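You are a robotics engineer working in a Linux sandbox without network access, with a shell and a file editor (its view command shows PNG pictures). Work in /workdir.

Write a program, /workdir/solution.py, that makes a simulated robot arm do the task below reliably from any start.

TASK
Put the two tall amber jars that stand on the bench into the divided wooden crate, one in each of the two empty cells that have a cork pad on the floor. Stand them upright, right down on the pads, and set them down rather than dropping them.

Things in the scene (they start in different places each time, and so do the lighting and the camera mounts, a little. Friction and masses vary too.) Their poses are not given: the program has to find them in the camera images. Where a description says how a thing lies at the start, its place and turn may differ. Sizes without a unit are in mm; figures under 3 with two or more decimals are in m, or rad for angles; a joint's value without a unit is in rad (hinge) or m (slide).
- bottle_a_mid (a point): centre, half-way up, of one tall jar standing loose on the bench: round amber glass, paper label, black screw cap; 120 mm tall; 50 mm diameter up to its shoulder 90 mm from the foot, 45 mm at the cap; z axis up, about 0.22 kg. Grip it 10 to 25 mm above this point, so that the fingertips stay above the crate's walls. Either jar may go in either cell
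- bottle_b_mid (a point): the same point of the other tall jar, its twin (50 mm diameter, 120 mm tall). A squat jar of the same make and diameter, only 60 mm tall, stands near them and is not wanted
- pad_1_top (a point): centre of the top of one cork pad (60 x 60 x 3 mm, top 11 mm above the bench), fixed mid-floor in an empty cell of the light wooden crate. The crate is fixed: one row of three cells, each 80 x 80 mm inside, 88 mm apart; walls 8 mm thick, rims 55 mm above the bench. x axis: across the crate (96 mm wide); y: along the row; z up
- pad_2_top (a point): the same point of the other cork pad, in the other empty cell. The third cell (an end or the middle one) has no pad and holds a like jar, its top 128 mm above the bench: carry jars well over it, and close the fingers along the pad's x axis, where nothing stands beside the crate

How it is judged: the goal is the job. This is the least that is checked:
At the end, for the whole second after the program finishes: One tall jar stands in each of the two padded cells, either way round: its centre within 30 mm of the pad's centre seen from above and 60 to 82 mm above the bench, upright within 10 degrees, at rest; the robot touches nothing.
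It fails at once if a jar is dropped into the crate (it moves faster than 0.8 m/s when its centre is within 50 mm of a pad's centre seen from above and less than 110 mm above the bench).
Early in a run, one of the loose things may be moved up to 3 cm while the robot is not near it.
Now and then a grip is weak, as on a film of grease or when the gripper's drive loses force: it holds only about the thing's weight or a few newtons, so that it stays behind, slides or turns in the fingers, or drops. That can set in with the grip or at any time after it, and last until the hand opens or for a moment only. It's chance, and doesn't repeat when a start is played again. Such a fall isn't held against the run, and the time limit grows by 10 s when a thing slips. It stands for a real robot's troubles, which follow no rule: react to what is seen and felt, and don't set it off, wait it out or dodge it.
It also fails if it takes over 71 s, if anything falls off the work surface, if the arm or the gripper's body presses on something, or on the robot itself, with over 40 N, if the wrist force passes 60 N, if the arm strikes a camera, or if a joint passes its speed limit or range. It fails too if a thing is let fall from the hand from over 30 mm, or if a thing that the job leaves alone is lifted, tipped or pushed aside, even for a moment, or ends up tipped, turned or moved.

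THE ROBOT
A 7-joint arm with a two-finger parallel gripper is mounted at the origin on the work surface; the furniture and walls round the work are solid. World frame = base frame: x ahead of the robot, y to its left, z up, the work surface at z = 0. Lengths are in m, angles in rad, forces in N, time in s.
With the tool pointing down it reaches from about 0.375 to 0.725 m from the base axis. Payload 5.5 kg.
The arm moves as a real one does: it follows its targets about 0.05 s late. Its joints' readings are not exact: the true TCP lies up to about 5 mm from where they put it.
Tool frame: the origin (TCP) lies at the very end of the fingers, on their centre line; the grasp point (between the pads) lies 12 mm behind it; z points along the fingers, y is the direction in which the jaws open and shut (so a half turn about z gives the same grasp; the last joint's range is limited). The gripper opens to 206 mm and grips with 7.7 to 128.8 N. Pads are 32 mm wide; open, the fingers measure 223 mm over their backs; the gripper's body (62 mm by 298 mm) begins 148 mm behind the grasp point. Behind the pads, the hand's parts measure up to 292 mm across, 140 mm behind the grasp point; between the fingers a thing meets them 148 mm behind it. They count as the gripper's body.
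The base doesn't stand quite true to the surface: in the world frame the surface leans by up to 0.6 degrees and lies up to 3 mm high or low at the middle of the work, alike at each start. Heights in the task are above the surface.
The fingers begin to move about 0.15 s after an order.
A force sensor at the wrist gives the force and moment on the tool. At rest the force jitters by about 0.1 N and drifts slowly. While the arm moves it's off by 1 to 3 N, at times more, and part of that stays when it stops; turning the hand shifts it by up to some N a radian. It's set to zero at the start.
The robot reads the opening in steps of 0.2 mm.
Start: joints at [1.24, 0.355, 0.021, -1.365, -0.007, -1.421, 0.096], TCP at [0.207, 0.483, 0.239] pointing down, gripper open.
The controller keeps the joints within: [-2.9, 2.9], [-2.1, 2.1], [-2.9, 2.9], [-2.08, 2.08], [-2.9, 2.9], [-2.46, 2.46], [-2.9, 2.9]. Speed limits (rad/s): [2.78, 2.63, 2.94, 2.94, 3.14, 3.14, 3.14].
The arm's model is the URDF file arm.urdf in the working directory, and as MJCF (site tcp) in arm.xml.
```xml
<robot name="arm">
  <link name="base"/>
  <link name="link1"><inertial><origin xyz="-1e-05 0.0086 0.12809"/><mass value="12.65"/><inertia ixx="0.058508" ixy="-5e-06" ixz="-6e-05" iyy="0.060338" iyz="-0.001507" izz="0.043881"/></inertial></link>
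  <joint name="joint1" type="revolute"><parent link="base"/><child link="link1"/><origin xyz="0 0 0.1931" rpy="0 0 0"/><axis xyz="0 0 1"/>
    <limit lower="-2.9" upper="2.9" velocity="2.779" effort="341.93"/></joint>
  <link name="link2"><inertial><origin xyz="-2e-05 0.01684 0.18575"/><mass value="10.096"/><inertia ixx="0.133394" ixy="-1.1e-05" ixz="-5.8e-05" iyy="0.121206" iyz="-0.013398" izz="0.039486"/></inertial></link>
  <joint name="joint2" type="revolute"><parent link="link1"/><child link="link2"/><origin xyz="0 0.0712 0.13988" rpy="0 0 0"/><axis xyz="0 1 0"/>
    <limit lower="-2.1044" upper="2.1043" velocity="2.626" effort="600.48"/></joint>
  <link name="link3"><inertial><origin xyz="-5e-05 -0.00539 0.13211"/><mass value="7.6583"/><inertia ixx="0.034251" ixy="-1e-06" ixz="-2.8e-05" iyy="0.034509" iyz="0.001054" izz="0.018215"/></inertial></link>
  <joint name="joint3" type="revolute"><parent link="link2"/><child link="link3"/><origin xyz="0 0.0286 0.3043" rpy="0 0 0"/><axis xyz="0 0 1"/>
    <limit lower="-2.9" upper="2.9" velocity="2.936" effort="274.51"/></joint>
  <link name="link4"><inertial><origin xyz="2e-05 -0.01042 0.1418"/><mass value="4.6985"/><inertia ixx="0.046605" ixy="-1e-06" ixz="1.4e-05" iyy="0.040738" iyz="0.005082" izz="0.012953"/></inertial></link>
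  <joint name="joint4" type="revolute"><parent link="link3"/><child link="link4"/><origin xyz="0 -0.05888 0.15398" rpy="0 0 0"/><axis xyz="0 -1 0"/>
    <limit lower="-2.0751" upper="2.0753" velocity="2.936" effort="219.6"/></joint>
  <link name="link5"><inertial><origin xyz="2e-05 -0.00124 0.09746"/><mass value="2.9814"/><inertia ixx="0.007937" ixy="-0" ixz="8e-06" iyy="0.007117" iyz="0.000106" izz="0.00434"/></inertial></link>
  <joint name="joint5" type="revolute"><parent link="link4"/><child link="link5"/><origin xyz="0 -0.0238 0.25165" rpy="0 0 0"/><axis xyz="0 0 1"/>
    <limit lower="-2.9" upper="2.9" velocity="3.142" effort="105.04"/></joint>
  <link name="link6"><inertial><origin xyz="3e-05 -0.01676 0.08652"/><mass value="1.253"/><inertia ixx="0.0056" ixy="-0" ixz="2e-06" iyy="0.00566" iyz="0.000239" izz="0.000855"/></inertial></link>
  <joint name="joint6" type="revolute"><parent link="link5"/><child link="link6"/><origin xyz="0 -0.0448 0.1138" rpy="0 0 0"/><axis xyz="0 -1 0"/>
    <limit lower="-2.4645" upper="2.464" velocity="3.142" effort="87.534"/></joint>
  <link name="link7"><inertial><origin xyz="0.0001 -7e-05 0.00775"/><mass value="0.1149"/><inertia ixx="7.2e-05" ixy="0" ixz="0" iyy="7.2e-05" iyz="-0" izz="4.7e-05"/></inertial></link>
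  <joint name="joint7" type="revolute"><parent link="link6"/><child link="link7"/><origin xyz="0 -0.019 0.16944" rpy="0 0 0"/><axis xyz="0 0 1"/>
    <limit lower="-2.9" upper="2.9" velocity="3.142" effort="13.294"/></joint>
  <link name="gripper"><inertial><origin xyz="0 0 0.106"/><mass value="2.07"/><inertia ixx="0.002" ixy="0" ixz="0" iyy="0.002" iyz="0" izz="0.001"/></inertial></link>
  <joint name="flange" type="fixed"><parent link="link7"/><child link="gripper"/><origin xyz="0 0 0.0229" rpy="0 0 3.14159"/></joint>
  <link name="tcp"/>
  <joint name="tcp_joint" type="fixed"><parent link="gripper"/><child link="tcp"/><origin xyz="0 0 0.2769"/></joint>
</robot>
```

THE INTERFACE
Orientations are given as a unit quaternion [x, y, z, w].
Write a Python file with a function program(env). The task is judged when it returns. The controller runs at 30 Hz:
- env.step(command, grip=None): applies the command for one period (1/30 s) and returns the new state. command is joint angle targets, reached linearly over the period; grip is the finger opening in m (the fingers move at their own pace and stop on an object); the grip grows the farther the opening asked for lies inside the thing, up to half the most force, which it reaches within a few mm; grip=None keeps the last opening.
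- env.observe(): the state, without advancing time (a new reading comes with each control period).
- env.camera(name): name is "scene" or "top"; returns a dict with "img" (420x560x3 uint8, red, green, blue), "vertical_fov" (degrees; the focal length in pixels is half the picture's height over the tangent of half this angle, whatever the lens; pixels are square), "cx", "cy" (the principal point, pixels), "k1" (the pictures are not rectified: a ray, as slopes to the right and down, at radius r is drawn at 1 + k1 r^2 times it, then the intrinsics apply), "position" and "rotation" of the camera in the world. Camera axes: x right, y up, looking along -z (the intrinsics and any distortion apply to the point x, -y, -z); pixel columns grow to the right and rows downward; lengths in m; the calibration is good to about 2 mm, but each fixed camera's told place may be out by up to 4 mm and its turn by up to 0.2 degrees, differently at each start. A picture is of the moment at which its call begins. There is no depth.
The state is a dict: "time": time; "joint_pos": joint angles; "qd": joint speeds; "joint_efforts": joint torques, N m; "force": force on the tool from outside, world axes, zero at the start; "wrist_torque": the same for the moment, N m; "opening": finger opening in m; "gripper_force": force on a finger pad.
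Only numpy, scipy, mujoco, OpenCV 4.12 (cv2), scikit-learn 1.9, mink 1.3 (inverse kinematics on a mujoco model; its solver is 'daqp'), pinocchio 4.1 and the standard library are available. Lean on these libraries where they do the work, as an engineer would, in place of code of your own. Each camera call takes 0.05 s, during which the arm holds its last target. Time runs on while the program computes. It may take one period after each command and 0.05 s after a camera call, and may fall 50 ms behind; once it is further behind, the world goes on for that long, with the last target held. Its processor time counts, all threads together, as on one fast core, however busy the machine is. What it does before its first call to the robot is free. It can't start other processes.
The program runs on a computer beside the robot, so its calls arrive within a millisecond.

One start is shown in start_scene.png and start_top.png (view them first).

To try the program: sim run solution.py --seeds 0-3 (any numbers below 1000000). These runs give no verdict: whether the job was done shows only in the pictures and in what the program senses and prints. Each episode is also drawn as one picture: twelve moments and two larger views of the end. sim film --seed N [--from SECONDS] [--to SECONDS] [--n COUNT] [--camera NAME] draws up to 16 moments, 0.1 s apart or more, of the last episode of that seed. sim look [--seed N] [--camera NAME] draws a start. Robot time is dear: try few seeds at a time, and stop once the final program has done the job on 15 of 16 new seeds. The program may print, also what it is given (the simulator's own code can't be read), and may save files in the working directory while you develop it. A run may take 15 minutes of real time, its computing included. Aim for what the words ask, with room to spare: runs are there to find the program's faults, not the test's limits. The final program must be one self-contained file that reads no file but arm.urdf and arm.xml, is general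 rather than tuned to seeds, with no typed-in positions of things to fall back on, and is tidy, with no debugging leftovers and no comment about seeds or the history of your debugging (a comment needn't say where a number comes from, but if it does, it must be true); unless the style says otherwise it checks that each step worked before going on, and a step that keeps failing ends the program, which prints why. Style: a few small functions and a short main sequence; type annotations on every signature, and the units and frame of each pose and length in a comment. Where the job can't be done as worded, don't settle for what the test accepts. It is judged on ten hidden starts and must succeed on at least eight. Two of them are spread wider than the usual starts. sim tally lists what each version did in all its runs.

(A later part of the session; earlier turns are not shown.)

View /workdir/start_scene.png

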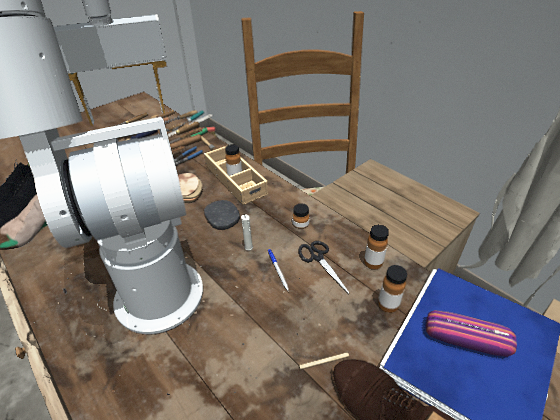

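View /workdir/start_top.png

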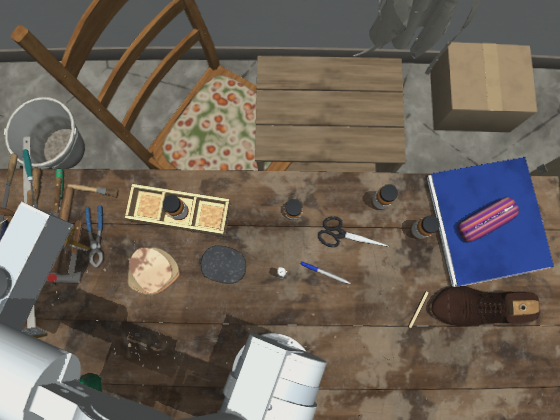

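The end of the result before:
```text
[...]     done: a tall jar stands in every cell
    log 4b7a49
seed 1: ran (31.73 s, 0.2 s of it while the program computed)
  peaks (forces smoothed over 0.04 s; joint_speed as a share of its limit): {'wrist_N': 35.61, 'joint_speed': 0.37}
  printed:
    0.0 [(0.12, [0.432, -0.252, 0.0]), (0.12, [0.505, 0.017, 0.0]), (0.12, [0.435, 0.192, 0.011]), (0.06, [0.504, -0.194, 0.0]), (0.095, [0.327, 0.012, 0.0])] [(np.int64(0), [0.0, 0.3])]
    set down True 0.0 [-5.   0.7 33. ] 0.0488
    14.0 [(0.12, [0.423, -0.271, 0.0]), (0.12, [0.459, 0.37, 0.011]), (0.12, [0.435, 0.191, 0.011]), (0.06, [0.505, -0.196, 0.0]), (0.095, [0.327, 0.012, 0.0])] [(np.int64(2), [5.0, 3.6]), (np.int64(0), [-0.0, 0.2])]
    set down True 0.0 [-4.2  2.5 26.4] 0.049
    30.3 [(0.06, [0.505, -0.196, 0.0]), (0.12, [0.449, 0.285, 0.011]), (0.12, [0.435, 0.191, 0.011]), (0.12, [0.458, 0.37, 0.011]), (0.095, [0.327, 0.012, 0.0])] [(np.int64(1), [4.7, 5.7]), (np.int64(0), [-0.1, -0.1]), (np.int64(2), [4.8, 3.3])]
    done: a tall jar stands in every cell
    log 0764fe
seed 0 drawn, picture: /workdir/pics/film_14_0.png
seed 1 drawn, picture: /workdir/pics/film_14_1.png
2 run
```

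```bash
cd /workdir/dev; cat > pl.py <<'E'
import pickle,sys,numpy as np,mujoco
m=mujoco.MjModel.from_xml_path("../arm.xml");d=mujoco.MjData(m)
def fk(q): d.qpos[:]=q;mujoco.mj_kinematics(m,d);return d.site_xpos[0].copy()
L,S=pickle.load(open(f"data/run_{sys.argv[1]}.pkl","rb"))
a,b=float(sys.argv[2]),float(sys.argv[3]);k=int(sys.argv[4]) if len(sys.argv)>4 else 1
np.set_printoptions(suppress=True,linewidth=200)
for q,g,s in L[::k]:
    if a<=s["time"]<=b: print(f'{s["time"]:.2f}',(fk(q)*1e3).round(1),((fk(s["joint_pos"])-fk(q))*1e3).round(1),s["force"].round(1),s["wrist_torque"].round(2),s["opening"],round(s["gripper_force"],1))
E
python3 pl.py 4b7a49 0 15 3
```

View /workdir/pics/film_14_0.png

```text
0.46 [206.5 482.2 238.1] [0.1 0.4 0.3] [ 0.  -0.1  0.1] [ 0. -0. -0.] 0.2056 0.0
0.56 [207.3 481.8 238. ] [-0.3  0.8  0.9] [-1.4  0.6 -0.4] [0.04 0.13 0.02] 0.2056 0.0
0.66 [213.5 478.4 237.4] [-3.1  2.9  2.3] [-1.7  0.4 -0. ] [-0.01  0.15 -0.01] 0.19340000000000002 0.0
0.76 [230.8 468.3 235.7] [-12.1   8.7   3.3] [-5.1  0.7  1.7] [ 0.17  0.36 -0.01] 0.1696 0.0
0.86 [260.2 449.1 232.8] [-18.9  15.    2.5] [-2.2  1.2 -0.1] [0.28 0.28 0.  ] 0.1442 0.0
0.96 [296.2 421.2 228.9] [-20.8  18.2   1.5] [-2.4  0.8 -0.6] [0.21 0.09 0.  ] 0.11860000000000001 0.0
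1.06 [332.1 387.7 224.6] [-18.4  18.8   1.2] [0.3 2.2 0.1] [ 0.1  -0.06 -0.  ] 0.094 0.0
1.16 [364.5 351.  220.4] [-15.   18.7   1.3] [ 1.6  1.  -0.2] [ 0.05 -0.11  0.  ] 0.08700000000000001 0.0
1.26 [392.9 311.8 216.1] [-12.5  19.3   1.3] [-0.1  0.7 -0.2] [ 0.05 -0.11  0.  ] 0.0862 0.0
1.36 [417.2 270.3 211.9] [-10.3  20.3   1.4] [ 0.7  3.2 -1.3] [ 0.06 -0.09  0.01] 0.08600000000000001 0.0
1.46 [437.3 227.  207.6] [-8.3 21.   1.4] [ 0.7  0.2 -0.8] [ 0.04 -0.1  -0.  ] 0.08600000000000001 0.0
1.56 [452.8 182.5 203.4] [-6.1 21.5  1.5] [-0.4  1.3  0.5] [ 0.04 -0.09  0.  ] 0.08600000000000001 0.0
1.66 [464.  137.  199.1] [-4.  21.9  1.5] [1.3 0.1 1. ] [ 0.03 -0.1  -0.  ] 0.08600000000000001 0.0
1.76 [470.6  91.1 194.9] [-1.8 21.9  1.5] [ 0.3  1.  -1.1] [ 0.02 -0.1   0.01] 0.08600000000000001 0.0
1.86 [472.7  45.2 190.6] [ 0.3 21.7  1.5] [ 2.1 -1.2 -0.4] [ 0.   -0.09  0.01] 0.08600000000000001 0.0
1.96 [470.6   1.7 186.6] [ 2.2 19.8  1.4] [ 1.9 -2.1 -0.3] [-0.08 -0.09  0.  ] 0.08600000000000001 0.0
2.06 [465.9 -33.5 183.2] [ 2.6 13.8  0.8] [ 0.3 -2.2  0.1] [-0.26 -0.03  0.01] 0.08600000000000001 0.0
2.16 [461.5 -55.5 181.1] [1.2 5.5 0.1] [-1.6 -3.2 -0.9] [-0.35  0.05  0.  ] 0.08600000000000001 0.0
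2.26 [459.4 -64.8 180.2] [-0.4 -1.  -0.6] [-0.7 -2.3  0.3] [-0.29  0.08  0.01] 0.08600000000000001 0.0
2.36 [458.9 -66.7 180. ] [-0.2 -2.7 -0.5] [-0.6 -0.  -0.4] [-0.02  0.02  0.  ] 0.08600000000000001 0.0
2.46 [458.9 -66.7 180. ] [ 0.3 -2.4 -0.1] [-0.3  0.1 -0.2] [ 0.02 -0.01 -0.01] 0.08600000000000001 0.0
2.61 [458.9 -66.7 180. ] [ 0.2 -1.3  0.3] [-0.3  0.1 -0.1] [ 0.02  0.02 -0.  ] 0.08600000000000001 0.0
2.71 [458.9 -66.7 179.6] [-0.1 -0.8  0.6] [-0.6  0.1 -0.1] [0.01 0.04 0.  ] 0.08600000000000001 0.0
2.81 [458.9 -66.7 171.9] [ 2.  -0.2  6.6] [-0.1 -0.1  1.1] [0.02 0.01 0.  ] 0.08600000000000001 0.0
2.91 [458.9 -66.7 162.1] [3.1 0.1 8.5] [ 0.6 -0.4  0.8] [ 0.   -0.05 -0.01] 0.08600000000000001 0.0
3.01 [458.9 -66.7 152.4] [-0.3  0.2  6. ] [-1.9 -1.1  0. ] [0.01 0.09 0.01] 0.08600000000000001 0.0
3.11 [458.9 -66.7 142.6] [-1.3  0.3  4.2] [-0.   0.7 -0.4] [ 0.01  0.05 -0.01] 0.08600000000000001 0.0
3.21 [458.9 -66.7 132.9] [-0.4  0.3  3.9] [-0.6 -0.5 -0.1] [ 0.   -0.01 -0.01] 0.08600000000000001 0.0
3.31 [458.9 -66.7 123.1] [0.2 0.3 4.1] [ 0.3 -0.6 -0. ] [0.   0.01 0.01] 0.08600000000000001 0.0
3.41 [458.9 -66.7 113.4] [0.1 0.3 4.1] [-1.  -0.2  0.4] [ 0.01  0.02 -0.  ] 0.08600000000000001 0.0
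3.51 [458.9 -66.7 103.6] [-0.   0.4  4.1] [ 0.   0.3 -0.5] [0.01 0.02 0.01] 0.08600000000000001 0.0
3.61 [458.9 -66.7  93.9] [-0.   0.4  4. ] [-0.5  0.3 -1. ] [ 0.    0.02 -0.  ] 0.08600000000000001 0.0
3.71 [458.9 -66.7  84.1] [0.1 0.3 4. ] [-0.5 -0.6  0.1] [-0.    0.   -0.01] 0.08600000000000001 0.0
3.81 [458.9 -66.7  74.4] [0.1 0.3 4. ] [-0.  -0.2 -0.2] [0.   0.01 0.01] 0.08600000000000001 0.0
3.91 [458.9 -66.7  65.1] [0.  0.3 3.6] [ 0.3  0.1 -0.5] [ 0.01 -0.   -0.01] 0.08600000000000001 0.0
4.01 [458.9 -66.7  63. ] [-1.8  0.4 -1.8] [-0.5  0.5 -2. ] [ 0.01  0.01 -0.  ] 0.08600000000000001 0.0
4.11 [458.9 -66.7  63. ] [-2.6  0.6 -2.7] [-0.5  0.1  0.1] [ 0.01  0.02 -0.  ] 0.08600000000000001 0.0
4.21 [458.9 -66.7  63. ] [-2.6  0.6 -2.7] [-0.2  0.1  0.1] [ 0.02 -0.01  0.  ] 0.0844 0.0
4.31 [458.9 -66.7  63. ] [-2.5  0.6 -2.6] [-0.4  0.2 -0.2] [ 0.01  0.02 -0.  ] 0.08 0.0
4.41 [458.9 -66.7  63. ] [-1.5  0.6 -2. ] [-0.7  0.4 -0.1] [0.01 0.01 0.  ] 0.0752 0.0
4.51 [458.9 -66.7  63. ] [-0.3  0.5 -1. ] [-0.2 -0.  -0.1] [0.   0.   0.01] 0.0704 0.0
4.61 [458.9 -66.7  63. ] [ 0.2  0.5 -0.4] [-0.4  0.1  0.1] [ 0.    0.01 -0.01] 0.0656 0.0
4.71 [458.9 -66.7  63. ] [ 0.4  0.5 -0.2] [-1.3 -0.2 -0.2] [-0.01  0.11  0.01] 0.0606 0.0
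4.81 [458.9 -66.7  63. ] [ 0.4  0.5 -0.1] [-0.7 -0.2 -0.4] [-0.01  0.04  0.  ] 0.0558 0.0
4.91 [458.9 -66.7  63. ] [ 0.4  0.5 -0.1] [-0.5 -0.1 -0.4] [-0.    0.03 -0.01] 0.050800000000000005 0.0
5.01 [458.9 -66.7  63. ] [ 0.4  0.5 -0.2] [-0.5  0.  -1.3] [0.02 0.01 0.  ] 0.0488 64.4
5.11 [458.9 -66.7  63. ] [ 0.4  0.5 -0.2] [-0.6  0.3 -1.1] [ 0.08  0.01 -0.01] 0.0488 64.4
5.21 [458.9 -66.7  63. ] [ 0.4  0.3 -0.1] [-0.6 -0.  -1.4] [0.05 0.03 0.01] 0.0488 64.4
5.31 [458.9 -66.7  63.3] [ 0.6  0.1 -0.3] [-0.5 -0.1 -2.3] [-0.    0.03  0.  ] 0.0488 64.4
5.41 [458.9 -66.7  70.6] [-0.8  0.1 -5.9] [-0.2  0.5 -5.2] [-0.   -0.07 -0.  ] 0.0488 64.4
5.51 [458.9 -66.7  85. ] [-3.5  0.2 -9.6] [-2.  -0.7 -3.2] [-0.    0.16 -0.01] 0.0488 64.4
5.61 [458.9 -66.7  99.6] [-0.7  0.1 -7.2] [ 0.   0.4 -1.5] [ 0.   -0.04  0.  ] 0.0488 64.4
5.71 [458.9 -66.7 114.3] [ 1.2  0.  -5.6] [ 0.4 -1.  -0.9] [ 0.01 -0.04  0.01] 0.0488 64.4
5.81 [458.9 -66.7 129. ] [ 0.9 -0.  -5.6] [ 0.1 -0.3 -1.6] [ 0.01  0.02 -0.01] 0.0488 64.4
5.91 [458.9 -66.7 143.6] [ 0.4 -0.  -5.9] [-0.  -0.5 -1.9] [-0.    0.02 -0.  ] 0.0488 64.4
6.01 [458.9 -66.7 158.3] [ 0.4  0.  -6. ] [-0.2  0.6 -1.5] [ 0.01  0.02 -0.  ] 0.0488 64.4
6.11 [458.9 -66.7 172.9] [ 0.4  0.  -5.9] [-0.2  0.3 -1.9] [ 0.01  0.02 -0.  ] 0.0488 64.4
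6.21 [458.9 -66.7 187.6] [ 0.4  0.1 -5.9] [-1.1 -0.5 -1.7] [ 0.01  0.01 -0.01] 0.0488 64.4
6.31 [458.9 -66.7 202.2] [ 0.4  0.  -5.9] [-1.3 -0.7 -2.2] [ 0.    0.02 -0.  ] 0.0488 64.4
6.41 [458.9 -66.7 216.9] [ 0.3  0.  -5.9] [-0.6 -0.  -2.3] [ 0.    0.02 -0.01] 0.0488 64.4
6.51 [458.9 -66.7 230.2] [ 0.4  0.  -4.6] [-2.3 -0.5 -1.9] [ 0.01  0.08 -0.  ] 0.0488 64.4
6.61 [458.9 -66.7 234. ] [ 2.9 -0.1  2.5] [-0.5 -0.1  0.9] [0.01 0.   0.01] 0.0488 64.4
6.71 [459.5 -64.8 234. ] [ 3.  -2.   3.5] [-0.   0.3 -1.5] [ 0.03  0.03 -0.01] 0.0488 64.4
6.81 [463.1 -53.4 234. ] [ -1.  -10.5   2.8] [-0.5 -4.2 -1.3] [-0.43  0.05 -0.01] 0.0488 64.4
6.91 [468.9 -32.1 234. ] [ -5.5 -16.1   1. ] [-2.3 -1.8 -1.5] [-0.28  0.17 -0.01] 0.0488 64.4
7.01 [474.1  -8.4 234. ] [ -5.3 -15.1   0.2] [-0.6 -0.4 -1.5] [-0.01 -0.    0.  ] 0.0488 64.4
7.11 [478.1  15.8 234. ] [ -3.4 -13.6   0.5] [-0.1  0.8 -1.2] [ 0.04 -0.04  0.  ] 0.0488 64.4
7.21 [480.8  40.4 234. ] [ -2.6 -13.2   0.6] [-0.3  0.2 -1.4] [-0.   -0.03 -0.01] 0.0488 64.4
7.31 [482.3  65.3 234. ] [ -2.  -13.5   0.6] [ 0.1  0.2 -1.8] [-0.02 -0.02 -0.01] 0.0488 64.4
7.41 [482.4  90.4 234. ] [ -1.4 -13.7   0.5] [-0.6  0.8 -1.5] [-0.02 -0.03 -0.01] 0.0488 64.4
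7.51 [481.3 115.7 234. ] [ -0.6 -13.9   0.6] [-0.5  0.1 -2.2] [-0.   -0.02 -0.  ] 0.0488 64.4
7.61 [478.8 141.1 234. ] [  0.1 -14.    0.6] [-0.2 -0.1 -2.8] [-0.02 -0.03 -0.  ] 0.0488 64.4
7.71 [474.9 166.6 234. ] [  0.9 -14.1   0.6] [-0.4  0.9 -2.1] [-0.   -0.03  0.  ] 0.0488 64.4
7.81 [469.7 192.1 234. ] [  1.6 -14.1   0.6] [ 0.6  0.7 -2.4] [-0.01 -0.02  0.01] 0.0488 64.4
7.91 [463.2 217.4 234. ] [  2.4 -14.1   0.6] [-0.4  1.7 -0.8] [-0.01 -0.03 -0.01] 0.0488 64.4
8.01 [455.2 242.6 234. ] [  3.2 -14.1   0.7] [-0.5 -0.8 -2.4] [ 0.   -0.03 -0.  ] 0.0488 64.4
8.11 [446.  267.3 234. ] [  3.9 -13.9   0.7] [-0.4 -0.1 -1.1] [ 0.01 -0.02  0.01] 0.0488 64.4
8.21 [437.4 287.4 234. ] [  3.  -10.1   0.7] [-2.2  2.4 -1.4] [ 0.17  0.07 -0.  ] 0.0488 64.4
8.31 [433.7 295.4 234. ] [-0.5 -1.3  0.7] [-2.  3. -2.] [ 0.42  0.21 -0.  ] 0.0488 64.4
8.41 [433.4 296.1 233.7] [-1.8  1.9  0.7] [ 0.5 -0.9 -1.7] [-0.11 -0.11 -0.01] 0.0488 64.4
8.51 [433.4 296.1 226.7] [-1.6  1.3  6.9] [-1.7 -0.8  0.3] [-0.2   0.18  0.  ] 0.0488 64.4
8.61 [433.4 296.1 213. ] [ 1.6  2.9 11.4] [ 1.   0.1 -0.8] [ 0.12 -0.18 -0.01] 0.0488 64.4
8.71 [433.4 296.1 199. ] [-0.5  0.7  8.6] [-0.7 -1.3 -1.3] [-0.05  0.05  0.01] 0.0488 64.4
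8.81 [433.4 296.1 185. ] [-2.2 -0.7  7. ] [-0.4 -0.1 -2.9] [-0.04  0.06 -0.  ] 0.0488 64.4
8.91 [433.4 296.1 171.3] [-1.7 -0.4  7. ] [-0.5 -0.5 -1.8] [ 0.01 -0.01 -0.01] 0.0488 64.4
9.01 [433.4 296.1 164.3] [-2.2 -0.7  1.9] [ 0.1  0.2 -3.3] [ 0.03 -0.04 -0.  ] 0.0488 64.4
9.11 [433.4 296.1 164. ] [-3.4 -1.7 -2.1] [ 0.1  0.3 -2.3] [ 0.06 -0.1   0.  ] 0.0488 64.4
9.21 [433.4 296.1 163.7] [-2.9 -1.3 -1.5] [-0.9 -0.6 -1.9] [-0.02  0.02  0.  ] 0.0488 64.4
9.31 [433.4 296.1 160. ] [-0.4  0.8  2.3] [-0.8 -0.7 -2.2] [-0.04  0.07  0.  ] 0.0488 64.4
9.41 [433.4 296.1 156.1] [2.4 3.1 4.8] [ 0.   0.5 -0.4] [ 0.06 -0.07 -0.  ] 0.0488 64.4
9.51 [433.4 296.1 152.1] [1.4 2.3 3.8] [-0.7  0.2 -1.9] [-0.01  0.01  0.  ] 0.0488 64.4
9.61 [433.4 296.1 148.1] [-0.2  0.9  2.1] [ 0.2 -0.5 -1.4] [-0.05  0.06 -0.  ] 0.0488 64.4
9.71 [433.4 296.1 144.2] [-0.6  0.6  1.5] [-0.7 -0.2 -2.4] [-0.03  0.04  0.01] 0.0488 64.4
9.81 [433.4 296.1 140.2] [-0.3  0.8  1.6] [-0.4 -0.1 -1.9] [-0.    0.01  0.01] 0.0488 64.4
9.91 [433.4 296.1 136.2] [-0.2  0.9  1.7] [-0.6  0.3 -2.1] [-0.01  0.01  0.01] 0.0488 64.4
10.01 [433.4 296.1 132.3] [-0.3  0.8  1.7] [-0.9  0.6 -2.5] [0.01 0.04 0.01] 0.0488 64.4
10.11 [433.4 296.1 128.3] [-0.2  0.3  1.6] [-0.2 -0.2 -1.9] [-0.01  0.02 -0.  ] 0.0488 64.4
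10.21 [433.4 296.1 124.3] [-0.1  0.1  1.6] [-0.9  0.2 -2. ] [-0.01  0.01  0.01] 0.0488 64.4
10.31 [433.4 296.1 120.4] [-0.1  0.2  1.6] [-0.4 -0.4 -1.8] [-0.01  0.02  0.  ] 0.0488 64.4
10.41 [433.4 296.1 116.4] [-0.1  0.2  1.6] [-0.9  0.3 -1.7] [-0.    0.01  0.  ] 0.0488 64.4
10.51 [433.4 296.1 112.4] [-0.1  0.2  1.6] [-0.3 -0.3 -1.7] [ 0.    0.03 -0.  ] 0.0488 64.4
10.61 [433.4 296.1 108.5] [-0.1  0.1  1.6] [-0.3 -0.5 -1.9] [-0.    0.01 -0.  ] 0.0488 64.4
10.71 [433.4 296.1 104.5] [-0.1  0.1  1.6] [-0.2 -0.3 -1.4] [0.   0.01 0.01] 0.0488 64.4
10.81 [433.4 296.1 100.5] [-0.1  0.1  1.6] [-0.7 -0.5 -1.7] [-0.    0.01 -0.  ] 0.0488 64.4
10.91 [433.4 296.1  96.6] [-0.1  0.1  1.6] [ 0.1 -0.3 -1.9] [-0.    0.01 -0.  ] 0.0488 64.4
11.01 [433.4 296.1  92.6] [-0.1  0.2  1.6] [-0.3 -0.1 -1.9] [-0.    0.02  0.  ] 0.0488 64.4
11.11 [433.4 296.1  88.6] [-0.1  0.1  1.6] [-0.4 -0.5 -2.1] [-0.    0.02  0.  ] 0.0488 64.4
11.21 [433.4 296.1  86. ] [-0.2  0.   0.4] [-0.4  0.7 -2.9] [ 0.03 -0.02 -0.  ] 0.0488 64.4
11.31 [433.4 296.1  86. ] [-0.9 -0.5 -1.2] [-0.7 -0.2 -2.4] [-0.02  0.04 -0.  ] 0.0488 64.4
11.41 [433.4 296.1  85.6] [-0.9 -0.5 -0.8] [-0.4 -0.2 -2. ] [-0.    0.   -0.01] 0.0488 64.4
11.51 [433.4 296.1  84.4] [-0.3 -0.1  0.4] [-0.5 -0.1 -2.4] [-0.01  0.03 -0.  ] 0.0488 64.4
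11.61 [433.4 296.1  83.2] [0.8 0.9 1.5] [-0.4  0.1 -1.5] [ 0.02 -0.01 -0.01] 0.0488 64.4
11.71 [433.4 296.1  82. ] [0.7 0.7 1.4] [-0.4 -0.1 -1.6] [ 0.   -0.    0.01] 0.0488 64.4
11.81 [433.4 296.1  80.8] [0.1 0.3 0.8] [-0.5 -0.2 -1.9] [-0.02  0.02  0.  ] 0.0488 64.4
11.91 [433.4 296.1  79.6] [-0.  -0.1  0.5] [-0.  -0.1 -1.7] [-0.03  0.    0.  ] 0.0488 64.4
12.01 [433.4 296.1  78.4] [ 0.1 -0.1  0.5] [-0.3 -0.2 -2.2] [-0.01  0.01  0.  ] 0.0488 64.4
12.11 [433.4 296.1  77.2] [ 0.2 -0.   0.6] [-0.3 -0.1 -1.9] [-0.01  0.01  0.  ] 0.0488 64.4
12.21 [433.4 296.1  76. ] [0.1 0.  0.5] [-0.4 -0.2 -1.7] [-0.01  0.02 -0.01] 0.0488 64.4
12.31 [433.4 296.1  74.8] [ 0.1 -0.   0.5] [-0.4  0.1 -1.8] [ 0.    0.02 -0.  ] 0.0488 64.4
12.41 [433.4 296.1  74. ] [ 0.2 -0.1  0.5] [-5.9  0.3 37.8] [0.07 1.84 0.01] 0.0488 64.4
12.51 [433.4 296.1  74. ] [ 0.2 -0.2  0.5] [-7.   1.9 35.5] [0.55 2.26 0.04] 0.0488 64.4
12.61 [433.4 296.1  74. ] [ 0.3 -0.1  0.4] [1.  1.4 2. ] [ 0.12 -0.16 -0.  ] 0.0514 0.0
12.71 [433.4 296.1  74. ] [ 0.3 -0.1  0.1] [-0.6 -0.1  0.1] [0.   0.03 0.01] 0.0596 0.0
12.81 [433.4 296.1  74. ] [ 0.2 -0.2  0. ] [-0.3  0.3  0.2] [0.01 0.01 0.  ] 0.06860000000000001 0.0
12.91 [433.4 296.1  74. ] [ 0.3 -0.2  0. ] [-0.3  0.1  0.1] [ 0.01  0.   -0.  ] 0.075 0.0
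13.01 [433.4 296.1  74. ] [ 0.2 -0.2  0. ] [-0.2  0.1  0.2] [0.   0.01 0.  ] 0.0758 0.0
13.11 [433.4 296.1  74. ] [ 0.3 -0.2  0. ] [-0.3  0.1  0.1] [ 0.    0.02 -0.01] 0.076 0.0
13.21 [433.4 296.1  74. ] [ 0.3 -0.2  0. ] [-0.3  0.1  0.2] [ 0.01  0.01 -0.01] 0.076 0.0
13.31 [433.4 296.1  74. ] [ 0.2 -0.2  0. ] [-0.3  0.1  0.1] [0. 0. 0.] 0.076 0.0
13.41 [433.4 296.1  75.5] [ 0.3 -0.2 -1.5] [-0.3  0.   0.1] [ 0.    0.01 -0.01] 0.076 0.0
13.51 [433.4 296.1  85.8] [ -1.7  -1.7 -10.9] [ 0.4  1.3 -3.1] [ 0.09 -0.1   0.  ] 0.076 0.0
13.61 [433.4 296.1 108.2] [ -6.2  -5.5 -20.9] [-1.5 -0.5 -4.5] [-0.05  0.07  0.  ] 0.076 0.0
13.71 [433.4 296.1 136.6] [ -5.1  -4.5 -21.7] [-1.6 -0.2 -1.5] [-0.  0. -0.] 0.076 0.0
13.81 [433.4 296.1 161.9] [ -1.6  -1.7 -15.3] [-1.3 -0.9  2.1] [ 0.01 -0.01  0.  ] 0.076 0.0
13.91 [433.4 296.1 176.4] [ 1.6  1.  -5.8] [-0.7 -0.6  3.6] [ 0.01 -0.01  0.  ] 0.076 0.0
14.01 [433.4 296.1 179.9] [ 2.8  1.9 -0.2] [0.1 0.5 3. ] [ 0.06 -0.06 -0.  ] 0.076 0.0
14.11 [433.2 296.3 180. ] [ 1.5  0.6 -0.6] [-0.1  0.2  0.6] [ 0.01 -0.    0.01] 0.076 0.0
14.21 [431.1 299.4 180.8] [ 2.4 -3.5 -1.8] [ 0.3 -0.8 -0.2] [-0.09 -0.04  0.01] 0.076 0.0
14.31 [423.3 310.3 183.4] [  5.7 -11.9  -4.4] [ 1.6 -2.2 -0.1] [-0.27 -0.23 -0.01] 0.076 0.0
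14.41 [406.9 331.5 188.6] [  9.2 -19.5  -7.4] [ 2.7 -3.4 -1.2] [-0.28 -0.21  0.  ] 0.076 0.0
14.51 [381.5 360.3 196.1] [ 13.7 -22.2  -8.3] [ 1.9 -1.3  1.1] [-0.13 -0.22 -0.  ] 0.076 0.0
14.61 [350.1 390.9 204.7] [ 16.3 -20.3  -8. ] [ 1.  -0.6  0.6] [ 0.04 -0.13 -0.01] 0.076 0.0
14.71 [315.7 419.1 213.4] [ 16.8 -17.   -7.4] [-0.   0.8  0.3] [ 0.12 -0.04 -0.  ] 0.076 0.0
14.81 [279.6 444.  222. ] [ 16.7 -14.4  -7.2] [0.1 2.2 1.3] [ 0.11 -0.01 -0.  ] 0.076 0.0
14.91 [246.4 463.2 229.5] [ 14.1 -10.7  -6.4] [-2.8  0.1 -0.9] [ 0.17  0.12 -0.01] 0.076 0.0
```

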